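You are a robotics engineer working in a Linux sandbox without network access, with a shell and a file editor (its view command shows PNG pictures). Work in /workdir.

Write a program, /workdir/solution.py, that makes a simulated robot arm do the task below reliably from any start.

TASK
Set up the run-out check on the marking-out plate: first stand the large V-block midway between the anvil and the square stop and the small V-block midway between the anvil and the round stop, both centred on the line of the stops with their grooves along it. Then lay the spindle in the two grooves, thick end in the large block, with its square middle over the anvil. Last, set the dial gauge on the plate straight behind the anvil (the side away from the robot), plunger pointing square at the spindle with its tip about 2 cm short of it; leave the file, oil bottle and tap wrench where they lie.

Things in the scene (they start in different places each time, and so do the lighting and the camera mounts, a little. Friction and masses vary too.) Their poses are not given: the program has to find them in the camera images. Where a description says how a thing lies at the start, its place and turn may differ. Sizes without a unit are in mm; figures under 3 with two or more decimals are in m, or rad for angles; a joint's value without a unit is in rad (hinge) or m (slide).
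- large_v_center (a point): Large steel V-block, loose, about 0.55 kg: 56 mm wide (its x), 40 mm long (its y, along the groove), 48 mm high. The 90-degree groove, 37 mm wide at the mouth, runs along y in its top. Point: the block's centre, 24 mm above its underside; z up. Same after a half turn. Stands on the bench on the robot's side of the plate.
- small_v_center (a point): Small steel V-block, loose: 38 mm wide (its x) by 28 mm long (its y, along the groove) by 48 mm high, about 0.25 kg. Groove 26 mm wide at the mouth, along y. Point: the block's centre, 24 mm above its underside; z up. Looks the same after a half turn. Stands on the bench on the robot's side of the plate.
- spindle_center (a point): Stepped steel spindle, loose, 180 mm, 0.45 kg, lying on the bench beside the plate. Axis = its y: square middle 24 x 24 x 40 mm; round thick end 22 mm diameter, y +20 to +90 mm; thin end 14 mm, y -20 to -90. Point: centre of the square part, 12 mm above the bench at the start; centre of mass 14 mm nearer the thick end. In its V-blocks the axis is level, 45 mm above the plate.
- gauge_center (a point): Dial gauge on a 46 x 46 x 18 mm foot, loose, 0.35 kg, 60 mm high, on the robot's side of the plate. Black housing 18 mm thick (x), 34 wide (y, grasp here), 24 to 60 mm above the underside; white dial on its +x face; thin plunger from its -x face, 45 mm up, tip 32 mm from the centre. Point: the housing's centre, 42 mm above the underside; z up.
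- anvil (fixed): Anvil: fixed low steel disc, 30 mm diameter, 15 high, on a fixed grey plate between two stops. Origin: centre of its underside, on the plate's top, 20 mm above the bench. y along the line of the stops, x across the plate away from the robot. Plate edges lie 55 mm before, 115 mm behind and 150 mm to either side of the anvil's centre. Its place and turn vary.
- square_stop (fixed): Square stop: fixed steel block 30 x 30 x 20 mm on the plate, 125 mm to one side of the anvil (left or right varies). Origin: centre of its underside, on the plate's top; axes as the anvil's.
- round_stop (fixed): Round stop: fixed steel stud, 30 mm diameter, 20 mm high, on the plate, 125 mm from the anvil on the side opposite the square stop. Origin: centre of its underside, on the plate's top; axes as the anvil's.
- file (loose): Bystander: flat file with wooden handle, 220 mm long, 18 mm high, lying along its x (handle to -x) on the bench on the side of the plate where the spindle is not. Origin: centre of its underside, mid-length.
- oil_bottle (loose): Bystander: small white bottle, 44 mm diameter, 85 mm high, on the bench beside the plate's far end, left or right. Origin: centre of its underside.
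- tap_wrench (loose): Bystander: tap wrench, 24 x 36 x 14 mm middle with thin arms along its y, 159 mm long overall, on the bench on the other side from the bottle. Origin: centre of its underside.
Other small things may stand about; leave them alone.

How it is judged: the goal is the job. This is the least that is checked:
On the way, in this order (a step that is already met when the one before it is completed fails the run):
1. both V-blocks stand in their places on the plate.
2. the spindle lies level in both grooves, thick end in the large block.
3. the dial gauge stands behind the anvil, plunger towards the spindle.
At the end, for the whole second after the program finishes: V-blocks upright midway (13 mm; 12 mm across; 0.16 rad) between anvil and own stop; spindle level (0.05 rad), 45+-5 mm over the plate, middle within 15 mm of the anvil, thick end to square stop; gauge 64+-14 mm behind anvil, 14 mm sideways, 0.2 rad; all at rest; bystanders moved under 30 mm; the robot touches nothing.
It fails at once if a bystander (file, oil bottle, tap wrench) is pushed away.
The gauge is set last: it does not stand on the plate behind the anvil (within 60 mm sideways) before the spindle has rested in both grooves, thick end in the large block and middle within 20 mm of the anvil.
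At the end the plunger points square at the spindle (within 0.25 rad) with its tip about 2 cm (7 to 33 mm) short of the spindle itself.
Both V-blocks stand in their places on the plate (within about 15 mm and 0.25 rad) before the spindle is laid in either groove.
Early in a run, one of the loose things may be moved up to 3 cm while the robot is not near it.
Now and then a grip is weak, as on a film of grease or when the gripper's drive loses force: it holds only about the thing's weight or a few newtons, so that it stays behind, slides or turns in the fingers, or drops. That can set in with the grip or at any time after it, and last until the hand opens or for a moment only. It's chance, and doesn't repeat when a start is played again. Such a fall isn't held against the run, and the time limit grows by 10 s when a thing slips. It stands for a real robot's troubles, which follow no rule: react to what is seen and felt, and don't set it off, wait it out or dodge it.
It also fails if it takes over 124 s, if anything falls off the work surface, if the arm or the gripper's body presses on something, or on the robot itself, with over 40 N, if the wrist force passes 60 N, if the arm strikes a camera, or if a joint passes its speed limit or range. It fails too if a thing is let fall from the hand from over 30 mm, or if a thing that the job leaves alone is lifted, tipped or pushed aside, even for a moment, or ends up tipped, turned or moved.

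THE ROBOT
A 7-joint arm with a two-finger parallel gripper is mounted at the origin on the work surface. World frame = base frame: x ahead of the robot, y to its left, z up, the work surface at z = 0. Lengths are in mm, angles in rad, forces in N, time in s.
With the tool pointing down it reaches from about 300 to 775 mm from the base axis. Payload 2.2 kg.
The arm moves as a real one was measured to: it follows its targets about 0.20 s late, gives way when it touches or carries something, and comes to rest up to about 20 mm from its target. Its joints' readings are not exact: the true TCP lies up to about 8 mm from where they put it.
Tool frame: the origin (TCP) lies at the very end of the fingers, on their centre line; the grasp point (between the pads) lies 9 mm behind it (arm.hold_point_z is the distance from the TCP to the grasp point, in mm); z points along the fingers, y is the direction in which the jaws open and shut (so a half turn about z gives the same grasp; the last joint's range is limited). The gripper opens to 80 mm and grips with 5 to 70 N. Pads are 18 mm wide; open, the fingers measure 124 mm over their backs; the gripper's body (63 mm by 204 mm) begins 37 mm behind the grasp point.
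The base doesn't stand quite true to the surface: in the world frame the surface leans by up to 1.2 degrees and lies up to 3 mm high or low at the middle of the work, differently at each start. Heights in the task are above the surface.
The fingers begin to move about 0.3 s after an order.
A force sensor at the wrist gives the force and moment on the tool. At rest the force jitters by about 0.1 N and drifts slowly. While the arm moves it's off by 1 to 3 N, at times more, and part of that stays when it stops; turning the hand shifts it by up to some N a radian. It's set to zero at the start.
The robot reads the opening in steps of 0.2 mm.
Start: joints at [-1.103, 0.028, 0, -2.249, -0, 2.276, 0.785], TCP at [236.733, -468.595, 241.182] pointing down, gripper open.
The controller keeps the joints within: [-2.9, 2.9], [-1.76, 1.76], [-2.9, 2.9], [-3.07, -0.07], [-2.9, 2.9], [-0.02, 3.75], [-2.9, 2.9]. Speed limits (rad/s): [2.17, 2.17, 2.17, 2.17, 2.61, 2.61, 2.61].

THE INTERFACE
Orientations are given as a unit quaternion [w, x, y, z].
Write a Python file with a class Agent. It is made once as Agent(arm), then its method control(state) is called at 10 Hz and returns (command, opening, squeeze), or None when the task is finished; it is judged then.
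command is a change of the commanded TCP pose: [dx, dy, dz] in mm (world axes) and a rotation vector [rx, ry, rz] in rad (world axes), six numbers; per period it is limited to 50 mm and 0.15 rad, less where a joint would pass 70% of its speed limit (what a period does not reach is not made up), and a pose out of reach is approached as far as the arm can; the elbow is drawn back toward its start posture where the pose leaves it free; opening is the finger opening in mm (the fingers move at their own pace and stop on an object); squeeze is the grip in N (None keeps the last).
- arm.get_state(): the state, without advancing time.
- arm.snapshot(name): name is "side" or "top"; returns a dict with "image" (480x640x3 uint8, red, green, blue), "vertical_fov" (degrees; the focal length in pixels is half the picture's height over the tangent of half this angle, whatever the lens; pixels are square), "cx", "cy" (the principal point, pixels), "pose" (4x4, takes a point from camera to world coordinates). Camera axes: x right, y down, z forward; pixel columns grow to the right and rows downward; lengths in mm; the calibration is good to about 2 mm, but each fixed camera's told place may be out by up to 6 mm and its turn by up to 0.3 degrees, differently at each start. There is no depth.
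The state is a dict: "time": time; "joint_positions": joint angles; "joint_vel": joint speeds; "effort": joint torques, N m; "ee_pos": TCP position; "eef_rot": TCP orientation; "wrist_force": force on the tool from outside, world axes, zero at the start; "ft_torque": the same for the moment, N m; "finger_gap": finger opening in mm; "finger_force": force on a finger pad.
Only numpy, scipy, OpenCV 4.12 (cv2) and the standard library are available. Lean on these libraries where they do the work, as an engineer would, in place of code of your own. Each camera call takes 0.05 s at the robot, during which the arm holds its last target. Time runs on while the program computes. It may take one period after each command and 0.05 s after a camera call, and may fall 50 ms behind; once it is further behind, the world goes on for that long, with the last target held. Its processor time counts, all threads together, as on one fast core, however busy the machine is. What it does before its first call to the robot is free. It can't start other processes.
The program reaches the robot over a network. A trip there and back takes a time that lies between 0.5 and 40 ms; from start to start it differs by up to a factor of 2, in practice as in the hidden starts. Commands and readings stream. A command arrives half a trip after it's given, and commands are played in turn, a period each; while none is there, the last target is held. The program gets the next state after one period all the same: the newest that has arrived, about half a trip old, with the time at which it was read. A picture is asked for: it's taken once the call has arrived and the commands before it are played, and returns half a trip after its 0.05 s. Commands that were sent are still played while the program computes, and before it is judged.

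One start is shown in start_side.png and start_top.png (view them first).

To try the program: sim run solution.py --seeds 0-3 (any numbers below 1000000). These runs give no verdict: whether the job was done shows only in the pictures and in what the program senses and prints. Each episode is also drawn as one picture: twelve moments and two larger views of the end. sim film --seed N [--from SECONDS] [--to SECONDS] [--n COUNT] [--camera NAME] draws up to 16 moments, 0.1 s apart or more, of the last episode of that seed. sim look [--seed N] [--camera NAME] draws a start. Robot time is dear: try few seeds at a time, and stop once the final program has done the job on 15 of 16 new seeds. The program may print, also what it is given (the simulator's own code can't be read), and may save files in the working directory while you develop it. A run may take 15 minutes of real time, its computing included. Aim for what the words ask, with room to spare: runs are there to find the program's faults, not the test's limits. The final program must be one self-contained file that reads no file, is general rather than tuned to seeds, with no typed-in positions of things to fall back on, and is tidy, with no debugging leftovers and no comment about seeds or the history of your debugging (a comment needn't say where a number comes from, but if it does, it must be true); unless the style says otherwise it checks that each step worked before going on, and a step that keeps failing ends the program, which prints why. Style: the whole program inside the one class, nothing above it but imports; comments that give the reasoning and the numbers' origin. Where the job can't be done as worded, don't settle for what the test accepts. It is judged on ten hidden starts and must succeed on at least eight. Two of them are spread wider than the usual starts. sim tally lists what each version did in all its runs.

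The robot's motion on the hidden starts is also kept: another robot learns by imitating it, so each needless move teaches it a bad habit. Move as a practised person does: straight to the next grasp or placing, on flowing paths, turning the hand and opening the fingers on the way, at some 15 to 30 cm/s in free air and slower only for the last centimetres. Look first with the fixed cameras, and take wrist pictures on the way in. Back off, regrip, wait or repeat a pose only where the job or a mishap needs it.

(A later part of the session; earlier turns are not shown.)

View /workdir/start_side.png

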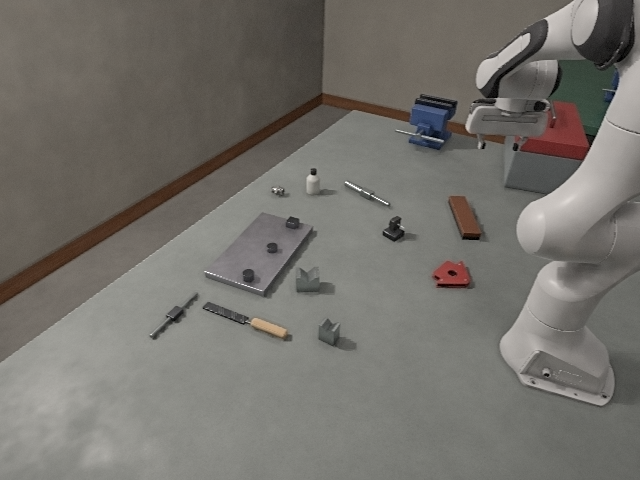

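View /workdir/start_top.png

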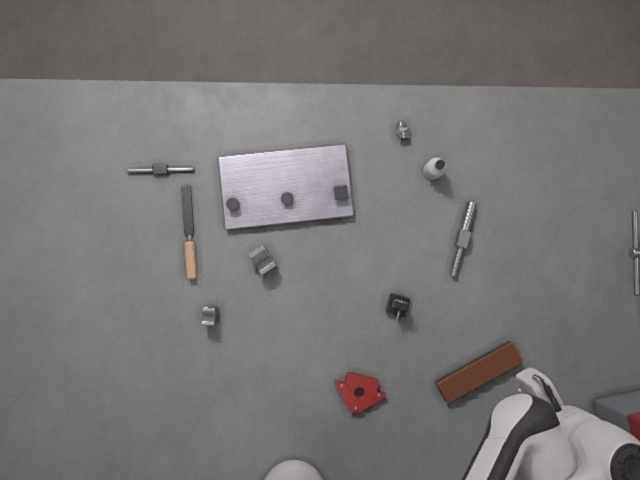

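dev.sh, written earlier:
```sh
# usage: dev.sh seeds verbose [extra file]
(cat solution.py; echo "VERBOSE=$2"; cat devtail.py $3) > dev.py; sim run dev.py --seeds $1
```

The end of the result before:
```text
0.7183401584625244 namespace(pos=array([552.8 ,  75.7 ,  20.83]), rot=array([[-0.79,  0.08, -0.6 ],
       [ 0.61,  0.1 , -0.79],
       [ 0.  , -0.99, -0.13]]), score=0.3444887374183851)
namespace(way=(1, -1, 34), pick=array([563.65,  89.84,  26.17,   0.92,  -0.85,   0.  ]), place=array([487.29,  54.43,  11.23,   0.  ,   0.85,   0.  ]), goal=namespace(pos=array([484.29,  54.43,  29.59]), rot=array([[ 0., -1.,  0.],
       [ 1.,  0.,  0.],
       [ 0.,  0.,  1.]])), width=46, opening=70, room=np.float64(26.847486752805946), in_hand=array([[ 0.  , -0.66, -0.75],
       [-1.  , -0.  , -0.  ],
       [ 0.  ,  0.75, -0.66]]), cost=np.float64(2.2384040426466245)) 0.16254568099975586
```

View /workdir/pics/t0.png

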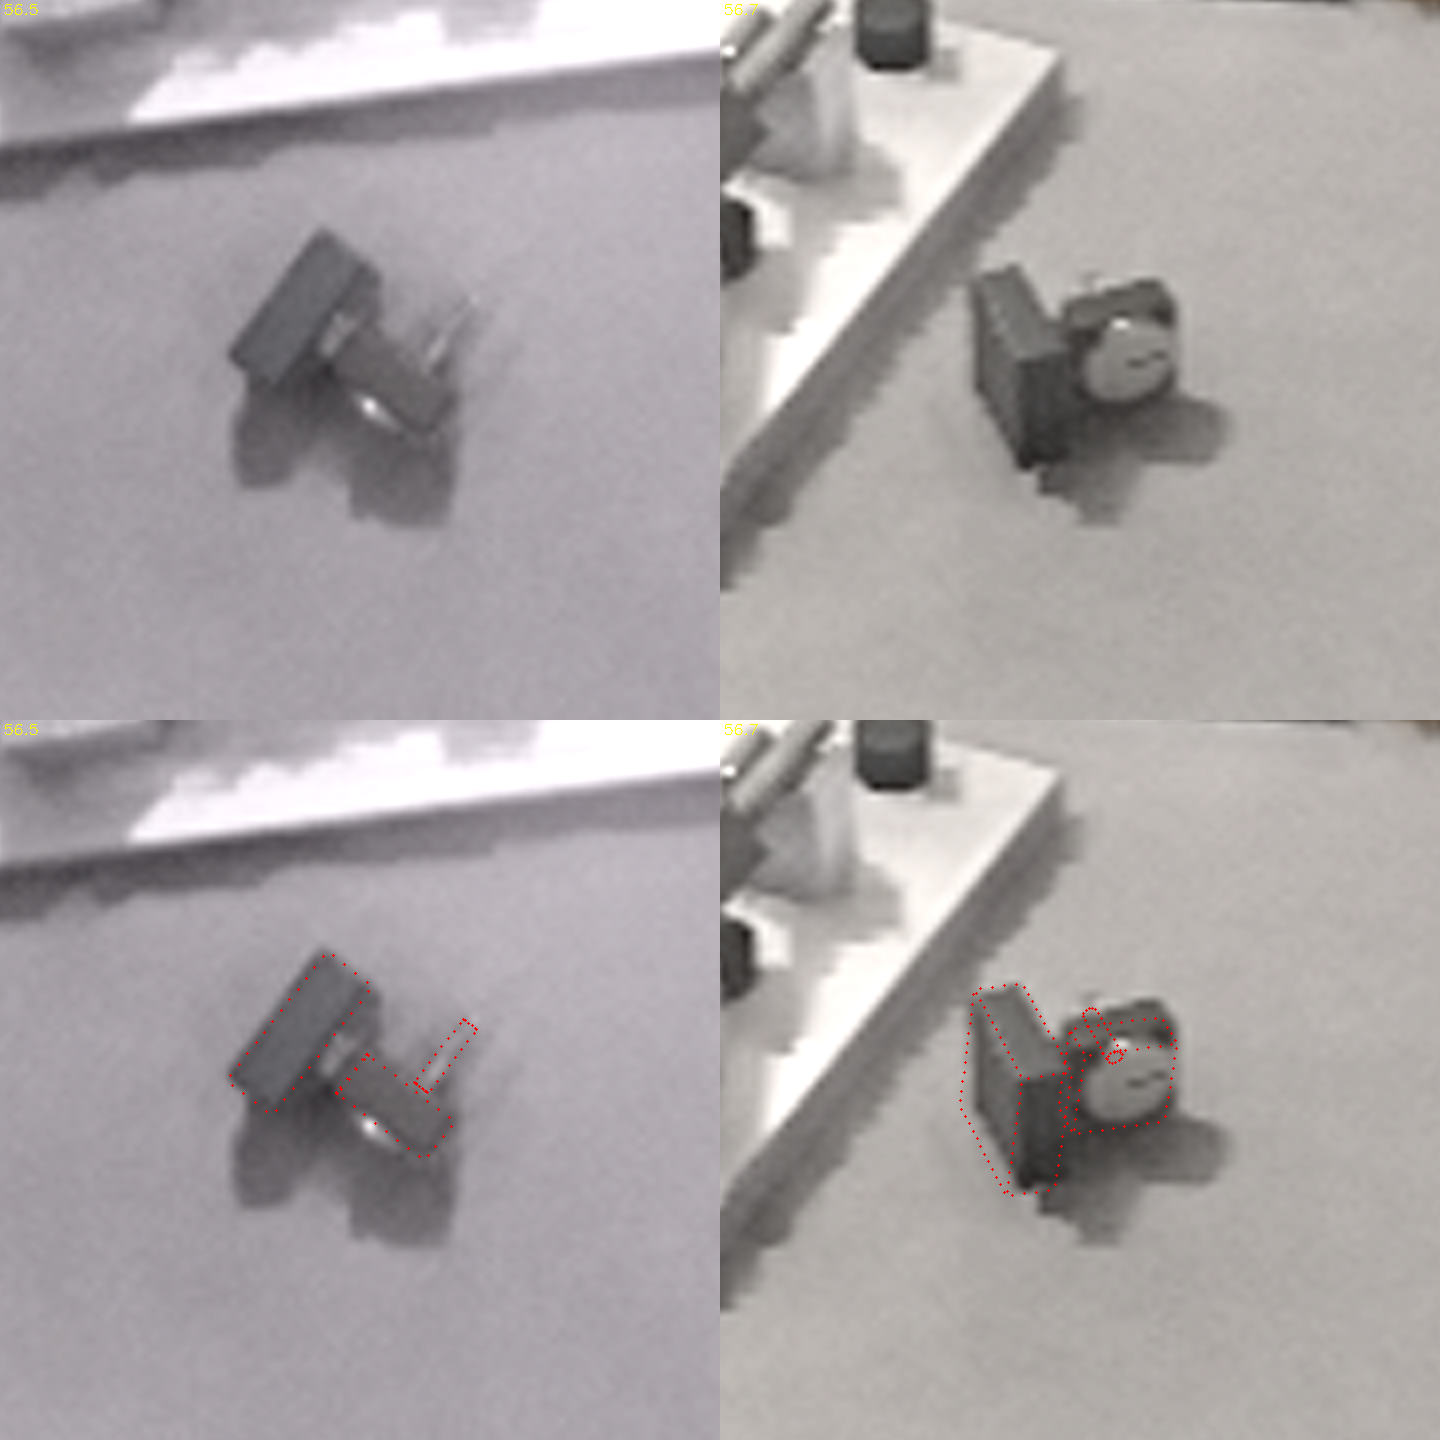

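```bash
cd /workdir && python3 - <<'E'
s=open('solution.py').read()
a=s.index("        # Turns about x and y; a toppled gauge"); b=s.index("        fits = []\n        for k, way")
s=s[:a]+'''        # Turns about x and y. A toppled gauge stands on a side of its heavy foot, or leans on its plunger.
        side = np.pi / 2
        ways = {"spindle": [(0, 0)], "gauge": [(0, 0), (side, 0), (-side, 0), (0, side), (0, -1.35)]}.get(
            name, [(0, 0), (side, 0), (0, side), (np.pi, 0)])
'''+s[b:]
open('solution.py','w').write(s)
E
python3 t1.py | head -3; bash dev.sh 40-42 0 drop.py 2>&1 | cut -c1-220
```

```text
0.7258706092834473 namespace(pos=array([553.  ,  74.4 ,  22.62]), rot=array([[-0.79, -0.  , -0.61],
       [ 0.61, -0.  , -0.79],
       [ 0.  , -1.  ,  0.  ]]), score=0.42178246979683065)
seed 40: ran (61.08 s, 3.41 s of it while the program computed)
  peaks (forces smoothed over 0.04 s; joint_speed as a share of its limit): {'wrist_N': 7.48, 'joint_speed': 0.57}
  printed:
    large: it slipped out of the fingers; looking again.
    small: it slipped out of the fingers; looking again.
    Stopped: small is not in place after 6 attempts.
    LOG 20 slow steps [(0.0, 1.33), (9.0, 0.43), (21.5, 1.75), (22.6, 0.18), (29.0, 0.15), (30.6, 0.33), (30.9, 0.19), (36.2, 0.15), (37.8, 0.38), (38.1, 0.2), (43.5, 0.16), (45.1, 0.37), (50.5, 0.17), (52.1, 0.4), (52.5
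    3.3 ! moved gauge [-22.   10.9   0. ] ('ts', 0.46)
    5.8 ! DROP planned large 0.75
    7.1 ! it slipped out of the fingers [-21.2  11.3  28.3] gap 1.0
    7.1 ! letgo large it slipped out of the fingers
    9.1 ! found large 2 1 0.42 [625.4 -57.2  45. ] up [0.0, 0.0, 1.0]
    13.7 down [2.  0.4 0.3] gap 55.7
    17.4 ! DROP planned small 0.73
    19.4 ! it slipped out of the fingers [-35.6 -39.8  70.2] gap 1.0
    19.4 ! letgo small it slipped out of the fingers
    21.6 ! found small 2 1 0.29 [653.6   2.7  39.1] up [-1.0, 0.0, 0.0]
    21.6 ! found small 2 3 0.49 [560.8 123.7  19.8] up [-1.0, 0.0, 0.0]
    22.6 ! top grip small (1, 1, 15) 52 room 11 [-0.38, 0.0, 0.0] [-1.16, 0.0, 0.0]
    23.8 ! top grip small (1, 1, 15) 52 room 11 [-0.38, 0.0, 0.0] [-1.16, 0.0, 0.0]
    28.2 down [-0.2 -1.8  0.5] gap 27.7
    29.1 ! found small 1 1 0.44 [438.6  81.6  27.2] up [0.0, 0.0, 1.0]
    30.6 ! found small 2 1 0.57 [448.8  59.6  22.1] up [-1.0, 0.0, 0.0]
    30.9 ! top grip small (1, 1, 8) 52 room 9 [-1.15, 0.0, 0.0] [-1.15, 0.0, 0.0]
    35.4 down [ 0.6 -0.6 -0. ] gap 27.7
    36.2 ! found small 1 1 0.43 [439.5  81.6  27.2] up [0.0, 0.0, 1.0]
    37.8 ! found small 2 1 0.56 [448.7  62.3  22.1] up [-1.0, 0.0, 0.0]
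    38.1 ! top grip small (1, 1, 8) 52 room 8 [-1.12, 0.0, 0.0] [-1.12, 0.0, 0.0]
    42.7 down [ 0.6 -0.4 -0. ] gap 27.7
    43.5 ! found small 1 1 0.41 [437.1  84.   27.2] up [0.0, 0.0, 1.0]
    45.1 ! found small 2 1 0.55 [448.7  62.1  22.1] up [-1.0, 0.0, 0.0]
    45.4 ! top grip small (1, 1, 8) 52 room 8 [-1.12, 0.0, 0.0] [-1.12, 0.0, 0.0]
    49.7 down [-3.6 -0.7  4.3] gap 27.7
    50.5 ! found small 1 1 0.44 [435.1  82.3  27.2] up [0.0, 0.0, 1.0]
    52.1 ! found small 2 1 0.53 [445.4  63.8  22.2] up [-1.0, 0.0, 0.0]
    52.5 ! tight grip small (1, 1, 8) 52 room 4 [-1.07, 0.0, 0.0] [-1.07, 0.0, 0.0]
    57.1 down [ 1.9  0.3 -0. ] gap 27.7
    57.9 ! found small 1 1 0.44 [438.4  80.6  27.2] up [0.0, 0.0, 1.0]
    59.5 ! found small 2 1 0.55 [450.3  63.6  22.1] up [-1.0, 0.0, 0.0]
    END large [-3.1 -0.5] 0.01 | small [-220.2  -33.5] -0.92 | spindle [-119.3  336.5] -1.50 | gauge [-244.5  126.2] 0.28
seed 41: ran (62.7 s, 3.8 s of it while the program computed)
  peaks (forces smoothed over 0.04 s; joint_speed as a share of its limit): {'wrist_N': 22.77, 'joint_speed': 0.73}
  printed:
    large: it slipped out of the fingers; looking again.
    small: it slipped out of the fingers; looking again.
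    small: no support was felt under it; looking again.
    small: the hand met something on the way in; looking again.
    Stopped: small is not in place after 6 attempts.
    LOG 19 slow steps [(0.0, 1.32), (16.4, 1.64), (17.4, 0.17), (25.1, 0.2), (26.7, 0.38), (27.1, 0.34), (34.3, 0.17), (35.9, 0.32), (36.2, 0.16), (43.0, 0.19), (44.8, 0.38), (45.1, 0.35), (54.8, 0.17), (56.4, 1.17), (57
    4.8 ! DROP planned large 0.22
    5.4 ! it slipped out of the fingers [-200.2 -267.8   30.9] gap 1.0
    5.4 ! letgo large it slipped out of the fingers
    5.9 ! moved small [26.6  0.5  0. ] ('ts', 0.48)
    5.9 ! found large 1 1 0.55 [ 459.8 -104.9   25.5] up [0.0, 0.0, 1.0]
    10.6 down [-2.3 -0.7 -1.7] gap 55.9
    13.4 ! DROP planned small 0.62
    14.4 ! it slipped out of the fingers [-41.   55.5  78.6] gap 1.0
    14.4 ! letgo small it slipped out of the fingers
    16.4 ! found small 2 1 0.25 [628.5 106.9  33.6] up [0.0, 1.0, 0.0]
    16.4 ! found small 2 3 0.38 [568.2  16.   19.5] up [-1.0, 0.0, 0.0]
    17.4 ! top grip small (1, -1, 6) 52 room 7 [-0.19, 0.79, -0.0] [-1.57, -0.79, 0.0]
    24.3 down [2.5 5.8 4.2] gap 27.7
    25.2 ! found small 1 1 0.33 [ 483.8 -183.7   26.4] up [0.0, 0.0, 1.0]
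    26.8 ! found small 2 1 0.53 [ 469.7 -117.1   25.7] up [0.0, 0.0, -1.0]
    27.1 ! top grip small (1, 1, 10) 52 room 47 [-1.47, -0.79, 0.0] [-1.57, 0.79, 0.0]
    33.5 down [-7.2 -2.8  1.7] gap 27.7
    34.3 ! found small 1 1 0.33 [ 463.8 -117.7   25.6] up [0.0, 0.0, 1.0]
    35.9 ! found small 2 1 0.59 [ 458.1 -124.1   20.7] up [-1.0, 0.0, 0.0]
    36.2 ! top grip small (1, -1, 6) 52 room 46 [-1.47, 0.79, -0.0] [-1.57, -0.79, 0.0]
    42.2 down [ 6.8 -4.8  4.3] gap 28.6
    43.0 ! found small 1 1 0.36 [ 451.7 -109.7   25.4] up [0.0, 0.0, 1.0]
    44.8 ! found small 2 1 0.62 [ 452.3 -111.3   25.5] up [0.0, 0.0, -1.0]
    45.1 ! top grip small (1, -1, 9) 52 room 64 [0.95, 0.79, 0.0] [0.79, -0.79, 0.0]
    54.0 ! no support was felt under it [ 34.6 140.8  37.5] gap 29.8
    54.0 ! letgo small no support was felt under it
    54.9 ! found small 1 1 0.27 [537.7 -21.7  24.7] up [0.0, 0.0, 1.0]
    56.4 ! lost gauge ('ts', 0.14)
    56.4 ! found gauge 2 1 0.48 [484.8 118.9  28.8] up [0.0, 0.0, 1.0]
    56.4 ! found small 2 1 0.55 [511.2  68.3  18.6] up [-1.0, 0.0, 0.0]
    57.2 ! tight grip small (1, 1, 22) 40 room -2 [0.41, -0.79, -0.0] [1.57, 0.79, 0.0]
    57.8 ! tight grip small (1, 1, 22) 40 room -2 [0.41, -0.79, -0.0] [1.57, 0.79, 0.0]
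    59.1 ! letgo small the hand met something on the way in
    59.5 ! found small 1 1 0.34 [451.1   4.2  24. ] up [0.0, 0.0, 1.0]
    61.1 ! found small 2 1 0.49 [514.9  84.5  18.3] up [-1.0, 0.0, 0.0]
    END large [-5.   0.9] -0.01 | small [-167.1   75.2] 0.55 | spindle [-17.9 239.7] -1.31 | gauge [-256.1   51.4] 0.58
seed 42: ran (69.11 s, 2.78 s of it while the program computed)
  peaks (forces smoothed over 0.04 s; joint_speed as a share of its limit): {'wrist_N': 8.87, 'joint_speed': 0.49}
  printed:
    large: it slipped out of the fingers; looking again.
    large: it touched down 50 mm too high; looking again.
    large: it slipped out of the fingers; looking again.
    small: it slipped out of the fingers; looking again.
    Stopped: small is not in place after 6 attempts.
    LOG 21 slow steps [(0.0, 1.28), (11.1, 0.47), (18.0, 0.44), (29.4, 0.36), (29.7, 0.17), (37.2, 0.32), (37.6, 0.18), (43.1, 0.23), (44.8, 0.35), (45.2, 0.18), (52.4, 0.4), (52.7, 0.15), (59.9, 0.36), (60.3, 0.19), (67
    4.6 ! moved small [-25.2   7.9   0. ] ('t', 0.43)
    5.0 ! DROP planned large 0.17
    5.4 ! it slipped out of the fingers [-122.    57.9   -1.7] gap 1.0
    5.4 ! letgo large it slipped out of the fingers
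    5.9 ! found large 1 1 0.55 [555.3   5.1  24.8] up [0.0, 0.0, 1.0]
    8.9 ! it touched down 50 mm too high [-34.1  21.7  50. ] gap 55.7
    8.9 ! letgo large it touched down 50 mm too high
    11.1 ! found large 2 1 0.59 [659.2 -44.1  43.7] up [0.0, 0.0, 1.0]
    15.2 ! it slipped out of the fingers [-9.  12.1 29.3] gap 45.7
    15.2 ! letgo large it slipped out of the fingers
    18.1 ! found large 2 1 0.59 [694.6 -44.2  43.5] up [0.0, 0.0, 1.0]
    22.7 down [-1.3 -2.1  0.3] gap 55.7
    25.8 ! DROP planned small 0.69
    27.2 ! it slipped out of the fingers [-39.3 -43.1  41.5] gap 1.0
    27.2 ! letgo small it slipped out of the fingers
    29.5 ! found small 2 1 0.57 [629.   85.2  35. ] up [0.0, 1.0, 0.0]
    29.7 ! top grip small (0, 1, 8) 62 room 11 [-1.54, 0.0, 0.0] [-1.54, 0.0, 0.0]
    30.7 ! top grip small (0, 1, 8) 62 room 11 [-1.52, 0.0, 0.0] [-1.52, 0.0, 0.0]
    34.8 down [ 0.9  0.  -0.4] gap 37.7
    35.6 ! found small 1 1 0.34 [532.6   5.8  25. ] up [0.0, 0.0, 1.0]
    37.3 ! found small 2 1 0.62 [546.8   2.4  14.9] up [0.0, 1.0, 0.0]
    37.6 ! top grip small (0, 1, 8) 62 room 20 [-1.5, 0.0, 0.0] [-1.5, 0.0, 0.0]
    42.3 down [-0.3 -0.1  0. ] gap 37.7
    43.1 ! found small 1 1 0.34 [496.2 -65.6  24.7] up [0.0, 0.0, 1.0]
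    44.9 ! found small 2 1 0.6 [546.5   2.3  14.9] up [0.0, 1.0, 0.0]
    45.2 ! top grip small (0, 1, 8) 62 room 20 [-1.5, 0.0, 0.0] [-1.5, 0.0, 0.0]
    49.9 down [-0.2 -0.2  0. ] gap 37.7
    50.7 ! found small 1 1 0.33 [496.7 -65.7  24.7] up [0.0, 0.0, 1.0]
    52.4 ! found small 2 1 0.61 [546.6   0.8  14.9] up [0.0, 1.0, 0.0]
    52.7 ! top grip small (0, 1, 8) 62 room 19 [-1.5, 0.0, 0.0] [-1.5, 0.0, 0.0]
    57.5 down [-0.2 -0.1  0. ] gap 37.7
    58.3 ! found small 1 1 0.3 [496.7 -66.7  24.7] up [0.0, 0.0, 1.0]
    60.0 ! found small 2 1 0.61 [546.6   1.8  14.9] up [0.0, 1.0, 0.0]
    60.3 ! top grip small (0, 1, 8) 62 room 20 [-1.5, 0.0, 0.0] [-1.5, 0.0, 0.0]
    65.0 down [-0.2 -0.1  0. ] gap 37.7
    65.8 ! found small 1 1 0.32 [494.8 -63.7  24.7] up [0.0, 0.0, 1.0]
    67.5 ! found small 2 1 0.61 [546.6   0.8  14.9] up [0.0, 1.0, 0.0]
    END large [-1.5 -2.6] 0.02 | small [-125.9  -57.1] -0.00 | spindle [-59.1 413. ] 1.44 | gauge [-169.   216.7] -0.42
seed 40 drawn, picture: /workdir/pics/film_64_40.png
seed 41 drawn, picture: /workdir/pics/film_64_41.png
seed 42 drawn, picture: /workdir/pics/film_64_42.png
3 run
```

```bash
cd /workdir && python3 lg.py 21 7.3 9.6 | cut -c1-200; python3 lg.py 21 14.0 15.4 | cut -c1-200; cat > t1.py <<'E'
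from rp import *
H=load(19); t=[]
P={16.4:(568,16,20),26.8:(470,-117,25),35.9:(458,-124,20),44.8:(452,-111,25)}
for T,p in P.items():
    h=min(H,key=lambda h:abs(shots_t(h)-T)) if 0 else None
    import rp
    h=min(H,key=lambda h:abs(rp.shots[h[0]+1][2]['time']-T)); V=views(h)
    t+=[tile(v,np.array(p),(30,30),7) for v in V]
save(t,4)
E
python3 t1.py; sim tally | tail -3
```

View /workdir/pics/t0.png

```text
7.39 [553.8   5.4  26.6] -1.46 ref [ 1.5 -0.3  0.3] trim [-2.6 -0.6 -0.0] F [ 0.2 -0.1 -0.1] M [ 1 -3  2] op 0 gap 79.9 ff 0.0 cpu 0.00
7.49 [555.0   5.5  25.7] -1.46 ref [ 0.3 -0.4  1.2] trim [-2.6 -0.6 -0.0] F [ 0.1 -0.2  0.1] M [ 2 -1 -1] op 0 gap 79.9 ff 0.0 cpu 0.02
7.65 [555.8   5.6  26.1] -1.46 ref [-0.6 -0.5  0.7] trim [-2.6 -0.6 -0.0] F [0.1 0.0 0.0] M [ 2 -3  2] op 0 gap 79.9 ff 0.0 cpu 0.05
7.82 [555.9   5.6  26.1] -1.46 ref [-0.7 -0.5  0.7] trim [-2.6 -0.6 -0.0] F [ 0.3 -0.1 -0.1] M [-1 -2  0] op 0 gap 72.3 ff 0.0 cpu 0.00
7.92 [555.9   5.5  26.1] -1.46 ref [-0.7 -0.4  0.7] trim [-2.6 -0.6 -0.0] F [-0.1 -0.2  0.2] M [ 1 -1  1] op 0 gap 62.6 ff 0.0 cpu 0.00
8.02 [556.0   5.5  26.1] -1.46 ref [-0.7 -0.4  0.8] trim [-2.6 -0.6 -0.0] F [-0.4 -0.3  0.5] M [2 0 1] op 0 gap 55.7 ff 49.9 cpu 0.00
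8.12 [556.0   5.5  26.1] -1.46 ref [-0.8 -0.4  0.8] trim [-2.4 -0.5 -0.3] F [-0.9 -0.5  1.9] M [ 1 11  1] op 0 gap 55.7 ff 49.9 cpu 0.01
8.22 [556.1   5.5  26.1] -1.46 ref [-0.8 -0.4  3.1] trim [-2.2 -0.4 -0.5] F [-1.1 -0.0  1.2] M [-2 15 -1] op 0 gap 55.7 ff 49.9 cpu 0.00
8.32 [556.4   5.5  26.3] -1.46 ref [ 1.1 -1.6 14.3] trim [-2.0 -0.3 -1.0] F [ 0.0 -0.1 -4.8] M [ 1 -2  2] op 0 gap 55.7 ff 49.9 cpu 0.00
8.42 [557.5   5.4  29.1] -1.46 ref [ 9.8 -6.5 29.3] trim [-1.9 -0.1 -1.8] F [-0.1 -0.1 -6.1] M [ 7 -3  1] op 0 gap 55.7 ff 49.9 cpu 0.00
8.52 [560.2   3.5  39.3] -1.46 ref [ 25.6 -14.0  35.2] trim [-2.0 -0.0 -2.1] F [-1.8  0.6 -6.9] M [ 9 18  2] op 0 gap 55.7 ff 49.9 cpu 0.00
8.62 [571.1  -1.5  57.3] -1.46 ref [ 39.2 -21.5  24.8] trim [-2.1  0.0 -2.1] F [-2.9  1.3 -5.5] M [12 21  1] op 0 gap 55.7 ff 49.9 cpu 0.00
8.72 [591.9 -10.3  76.8] -1.47 ref [ 44.0 -25.8   5.2] trim [-2.1  0.1 -2.1] F [-1.1  0.7 -3.4] M [11  7  1] op 0 gap 55.7 ff 49.9 cpu 0.00
8.82 [617.6 -22.1  91.2] -1.48 ref [ 40.0 -25.0 -15.1] trim [-2.0  0.1 -2.0] F [ 0.2  0.6 -2.3] M [ 7 -5 -1] op 0 gap 55.7 ff 49.9 cpu 0.00
8.92 [643.1 -35.5  94.7] -1.48 ref [0.0 0.0 0.0] trim [-2.0  0.1 -0.0] F [ 1.6 -0.4 -1.5] M [ -1 -18   0] op 80 gap 55.7 ff 49.9 cpu 0.00
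9.02 [663.2 -47.6  86.8] -1.49 ref [-20.1  12.2   8.0] trim [-2.0  0.1 -0.0] F [ 3.4 -0.7 -3.2] M [-12 -40   1] op 80 gap 55.7 ff 49.9 cpu 0.00
9.12 [667.8 -52.8  73.9] -1.49 ref [-24.7  17.3  20.8] trim [-2.0  0.1 -0.0] F [ 1.7 -2.6 -6.5] M [-25 -26  -1] op 80 gap 55.7 ff 49.9 cpu 0.00
9.22 [662.8 -49.4  68.3] -1.49 ref [-19.7  14.0  26.5] trim [-2.0  0.1 -0.0] F [-0.7 -0.2 -5.2] M [1 6 3] op 80 gap 55.7 ff 49.9 cpu 0.00
9.32 [662.7 -44.7  70.5] -1.48 ref [-19.6   9.3  24.3] trim [ 3.4 -2.5 -7.2] F [ 0.1  0.0 -1.0] M [10 -2  1] op 80 gap 61.2 ff 0.0 cpu 0.00
9.42 [664.8 -41.8  77.3] -1.48 ref [-21.7   6.4  17.5] trim [  9.0  -4.1 -11.1] F [0.7 0.2 0.7] M [  3 -10   2] op 80 gap 70.7 ff 0.0 cpu 0.00
9.52 [663.4 -40.2  86.6] -1.48 ref [-20.3   4.8   8.2] trim [ 11.1  -4.5 -11.4] F [ 0.3 -0.1  0.3] M [ 4 -8  0] op 80 gap 78.5 ff 0.0 cpu 0.01
14.07 [658.4 -44.3  47.3] -1.48 ref [ 0.9  0.1 -1.7] trim [ 5.6 -7.4 -6.8] F [ 0.1 -0.1  0.4] M [1 0 3] op 0 gap 79.9 ff 0.0 cpu 0.02
14.22 [658.9 -44.5  46.9] -1.48 ref [ 0.4  0.3 -1.2] trim [ 5.6 -7.4 -6.8] F [-0.0 -0.0  0.3] M [-1 -2  3] op 0 gap 79.9 ff 0.0 cpu 0.05
14.38 [658.9 -44.5  46.7] -1.48 ref [ 0.3  0.3 -1.1] trim [ 5.6 -7.4 -6.8] F [ 0.3 -0.2  0.3] M [ 1 -5  2] op 0 gap 73.0 ff 0.0 cpu 0.00
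14.48 [659.0 -44.5  46.7] -1.48 ref [ 0.2  0.3 -1.1] trim [ 5.6 -7.4 -6.8] F [ 0.5 -0.1  0.2] M [ 0 -2  1] op 0 gap 63.5 ff 0.0 cpu 0.00
14.58 [659.1 -44.5  46.7] -1.48 ref [ 0.1  0.3 -1.1] trim [ 5.6 -7.4 -6.8] F [-0.7  0.0  1.9] M [6 0 4] op 0 gap 55.7 ff 49.9 cpu 0.00
14.68 [659.1 -44.5  46.8] -1.48 ref [ 0.1  0.3 -1.1] trim [ 5.5 -7.4 -6.5] F [-0.3 -0.2  0.3] M [1 1 0] op 0 gap 55.7 ff 49.9 cpu 0.01
14.78 [659.3 -44.5  46.8] -1.48 ref [-0.0  0.3  1.8] trim [ 5.5 -7.4 -6.3] F [-0.5 -0.2  0.1] M [ 3  4 -1] op 0 gap 55.9 ff 25.5 cpu 0.00
14.88 [660.1 -44.5  47.7] -1.48 ref [-0.9  0.3 12.2] trim [ 5.7 -7.4 -6.4] F [-0.4  0.0 -2.3] M [4 3 2] op 0 gap 55.9 ff 17.6 cpu 0.00
14.98 [662.2 -44.6  52.7] -1.48 ref [ 0.9 -2.4 18.7] trim [ 6.3 -7.4 -6.3] F [-0.6  0.2 -2.6] M [ 0 -2  1] op 0 gap 55.9 ff 17.5 cpu 0.00
15.08 [663.7 -44.8  63.6] -1.48 ref [ 8.3 -9.0  9.7] trim [ 6.5 -7.3 -5.8] F [-0.9  1.0 -1.4] M [ 1 15  2] op 0 gap 55.9 ff 17.5 cpu 0.00
15.18 [668.2 -45.6  75.9] -1.48 ref [  8.9 -12.0  -9.2] trim [ 6.5 -7.3 -6.8] F [-0.6  0.3  0.1] M [6 2 0] op 80 gap 45.7 ff 0.0 cpu 0.00
15.28 [676.5 -48.6  83.7] -1.49 ref [  0.6  -9.0 -17.0] trim [ 6.5 -7.3 -6.8] F [1.1 0.1 1.8] M [  3 -10   0] op 80 gap 25.9 ff 0.0 cpu 0.00
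15.38 [680.1 -52.0  81.6] -1.49 ref [ -3.0  -5.6 -14.9] trim [ 6.5 -7.3 -6.8] F [0.7 0.1 1.1] M [ -1 -10  -1] op 80 gap 6.5 ff 0.0 cpu 0.00
version 10, dev.py: 3 runs, on seeds 40-42; peak wrist force 48 N, highest fall 52 mm, largest shift of a thing to be left alone 0 mm
version 11, dev.py: 3 runs, on seeds 40-42; peak wrist force 23 N, highest fall 48 mm, largest shift of a thing to be left alone 17 mm
The program as it stands hasn't run.
```

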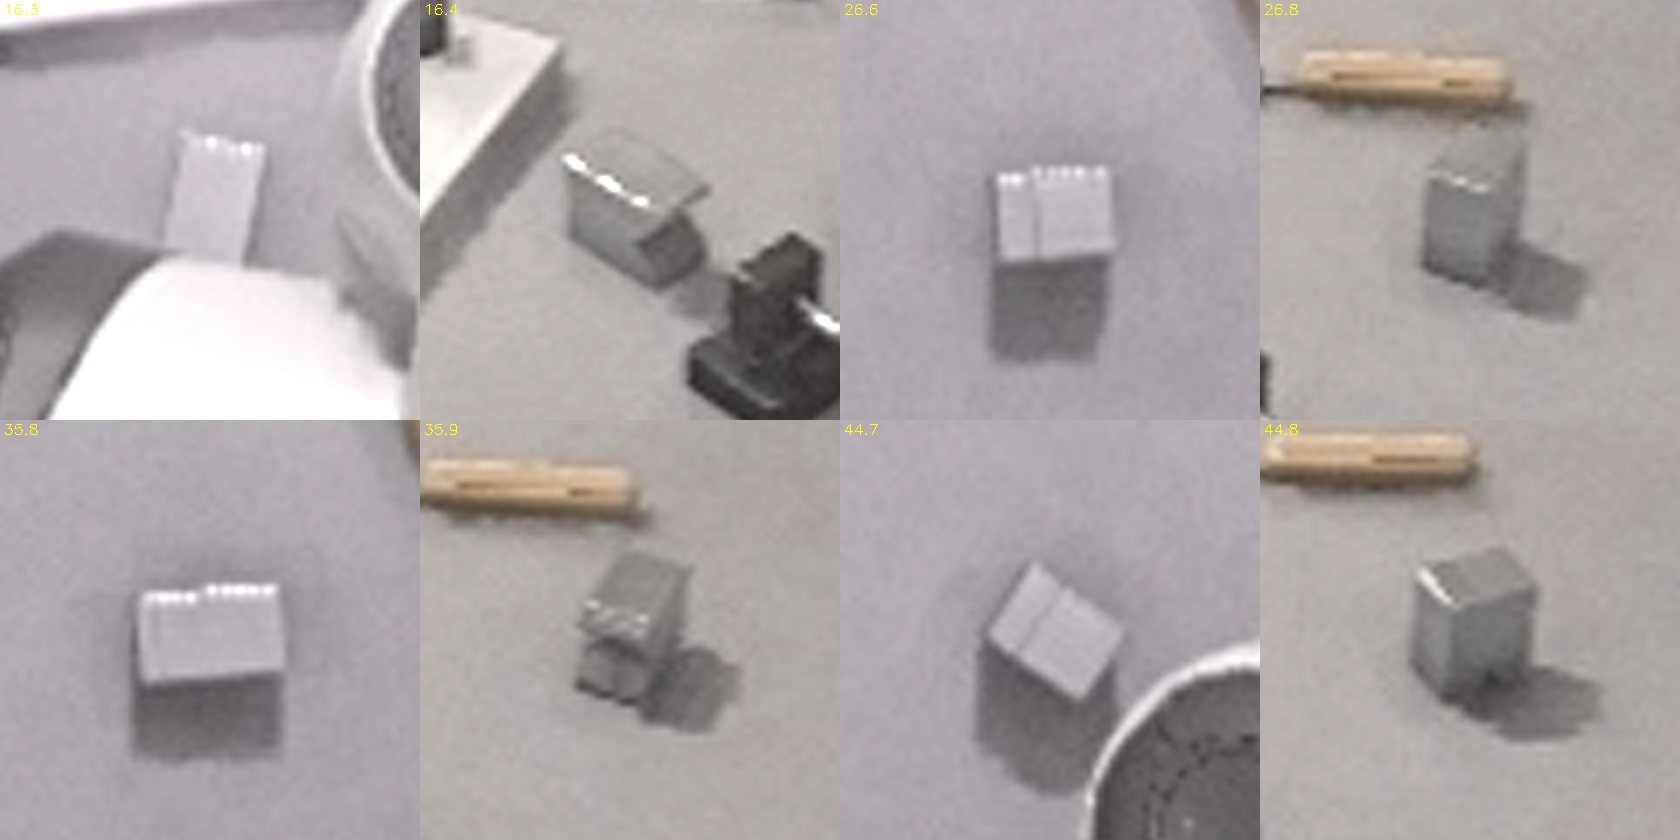

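```bash
cd /workdir && python3 - <<'E'
s=open('solution.py').read()
def rep(a,b):
    global s
    assert s.count(a)==1,a
    s=s.replace(a,b)
a=s.index("            # Touch-down: the weight comes off"); b=s.index("            if self.clock > down.end - 0.15:")
s=s[:a]+'''            # Touch-down: the weight comes off the wrist. 3.5 N is above the sensor's wander, but
            # higher up the hand's own acceleration can feign that much, so there it takes 10 N.
            support = self.state["wrist_force"][2] - hanging
            if name == "spindle" and 7 < height < 30 and 3.5 < support < 10:
                # One end is down early, so it has turned in the fingers or met a groove's flank:
                # a light grip lets it swing level while it is lowered.
                self.squeeze = 10.0
            elif support > (3.5 if height < 12 else 10):
                break
            if self.reference()[2] < target[2] - 24:
                if height > 10:
                    raise RuntimeError(f"the arm cannot reach the place for {name}")
                self.halt(self.pose)
                return "no support was felt under it"
'''+s[b:]
a=s.index("        # It has toppled."); b=s.index("    def choose_grip")
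s=s[:a]+'''        # It has toppled, and goes to a clear spot on the bench. It gets a quarter turn toward upright
        # on the way or, if the hand cannot tilt for that, is laid with its top away from the robot.
        side = np.pi / 2
        quarter = [(0, 0)] if thing.rot[2, 2] > -0.7 else [(side, 0), (-side, 0), (0, side), (0, -side)]
        lies = [(rot, 0) for rot in Rotation.from_euler("xy", quarter).as_matrix()] + [(thing.rot, 12)]
        places = []
        for spot, (lie, cost), turn in product(self.clearings, lies, self.yawed(np.arange(12) * np.pi / 6)):
            place = self.resting(name, spot, turn @ lie)
            cost += np.linalg.norm(place.pos - thing.pos) / self.SPEED - 4 * place.rot[:2, 2] @ spot / np.hypot(*spot)
            places.append((place, cost + max(0, 45 - self.clearance(place.pos[None, None], name)[0])))
        return self.TOPPLED_GRIPS[name], places

'''+s[b:]
a=s.index("    def within_range"); b=s.index("    def travel")
s=s[:a]+'''    def within_range(self, pose):
        """The pose with the last joint kept off its stop, and how far out of range it was. A tilted
        hand must lean away from the robot: the other ways straighten the wrist into its singularity."""
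        joint = self.last_joint(pose)
        excess = joint - np.clip(joint, -2.75, 2.75)
        lean = -self.hand_rot(pose)[:2, 2]
        askew = np.linalg.norm(lean) - lean @ pose[:2] / np.hypot(*pose[:2])
        too_far = np.hypot(*(pose[:2] + 219 * lean)) - 720
        strain = abs(excess) + 5 * max(0, askew - 0.16) + np.linalg.norm(lean) * max(0, too_far) / 20
        return pose + (0, 0, 0, excess, 0, 0), strain

'''+s[b:]
rep("""        # Compact things show as patches""","""        # Clear spots of the bench at an easy reach, in case a thing has to be stood up again.
        easy = (abs(np.linalg.norm(xy, axis=-1) - 470) < 60) & (abs(xy[..., 1]) < 0.7 * xy[..., 0])
        bare = 1 - cv2.GaussianBlur(np.maximum(abs(field), ~free * np.float32(0.5)), (0, 0), 15)
        self.clearings = [xy[cell] for cell in self.peaks(bare * easy, 2)]

        # Compact things show as patches""")
rep("return Record(pos=pos + shifts[j], rot=rots[i], score=float(scores[i, j]))","return Record(pos=pos + shifts[j], rot=rots[i], score=float(scores[i, j]), length=length[i, 0])")
open('solution.py','w').write(s)
E
cat > t1.py <<'E'
from rp import *
import rp
C={19:{16.4:(568,16,20),26.8:(470,-117,25),35.9:(458,-124,20),44.8:(452,-111,25),56.4:(511,68,18),61.1:(515,84,18)},20:{21.6:(561,124,20),30.6:(449,60,22)},21:{29.5:(629,85,35),37.3:(547,2,15)}}
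t=[]
for k,P in C.items():
  H=load(k)
  for T,p in P.items():
    h=min(H,key=lambda h:abs(rp.shots[h[0]+1][2]['time']-T)); V=views(h)
    A.things['small'].pos=np.array(p,float); A.things['small'].lost=True
    f=A.find('small',V,0); out=[]
    for R in (np.eye(3),np.diag([1.,-1,-1]),np.diag([-1.,1,-1])):
        g=A.refine('small',V,Record(pos=f.pos,rot=f.rot@R)); out.append('%s s%.2f L%.0f e%.0f'%(g.rot[:,2].round(1),g.score,g.length,(g.score-.15)*g.length))
    print(k,T,out)
    t+=[tile(v,np.array(p),(30,30),5,d) for v,d in ((V[0],[]),(V[1],[]),(V[1],[('small',f)]))]
save(t,6)
t=[]
for k in (19,20,21,11,12,13):
    H=load(k); v=views(H[0])[0]; im=rp.shots[0][1]['image'][:,:,::-1].copy()
    for c in A.clearings:
        q=A.project(v,np.r_[c,0]); cv2.circle(im,(int(q.real),int(q.imag)),22,(0,0,255))
    t.append(im)
save(t,3,'t1')
E
python3 t1.py
```

View /workdir/pics/t0.png

View /workdir/pics/t1.png

```text
19 16.4 ['[-1.   0.1  0. ] s0.39 L270 e65', '[ 1.  -0.2 -0. ] s0.37 L254 e57', '[ 1.  -0.2 -0. ] s0.37 L254 e57']
19 26.8 ['[-0. -0. -1.] s0.52 L187 e69', '[0. 0. 1.] s0.37 L233 e52', '[0. 0. 1.] s0.37 L234 e52']
19 35.9 ['[ 0.1 -1.   0. ] s0.59 L229 e100', '[-0.1  1.  -0. ] s0.61 L273 e125', '[-0.1  1.  -0. ] s0.61 L273 e125']
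19 44.8 ['[0.1 1.  0. ] s0.31 L278 e43', '[-0.1 -1.  -0. ] s0.23 L233 e19', '[-0.1 -1.  -0. ] s0.23 L233 e19']
19 56.4 ['[0.9 0.4 0. ] s0.53 L266 e100', '[-0.9 -0.4 -0. ] s0.55 L278 e110', '[-0.9 -0.4 -0. ] s0.55 L278 e110']
19 61.1 ['[0.8 0.7 0. ] s0.49 L267 e90', '[-0.8 -0.6 -0. ] s0.49 L279 e96', '[-0.8 -0.6 -0. ] s0.49 L280 e96']
20 21.6 ['[ 0.9 -0.4  0. ] s0.43 L252 e70', '[-0.9  0.4 -0. ] s0.49 L259 e89', '[-0.9  0.4 -0. ] s0.49 L259 e89']
20 30.6 ['[-0.4  0.9  0. ] s0.57 L254 e107', '[ 0.4 -0.9 -0. ] s0.58 L231 e99', '[ 0.4 -0.9 -0. ] s0.58 L230 e99']
21 29.5 ['[-0.  1.  0.] s0.57 L272 e113', '[ 0. -1. -0.] s0.45 L235 e69', '[ 0. -1. -0.] s0.45 L235 e70']
21 37.3 ['[-1.  -0.1  0. ] s0.34 L272 e51', '[ 1.   0.1 -0. ] s0.28 L262 e35', '[ 1.   0.1 -0. ] s0.28 L262 e35']
```

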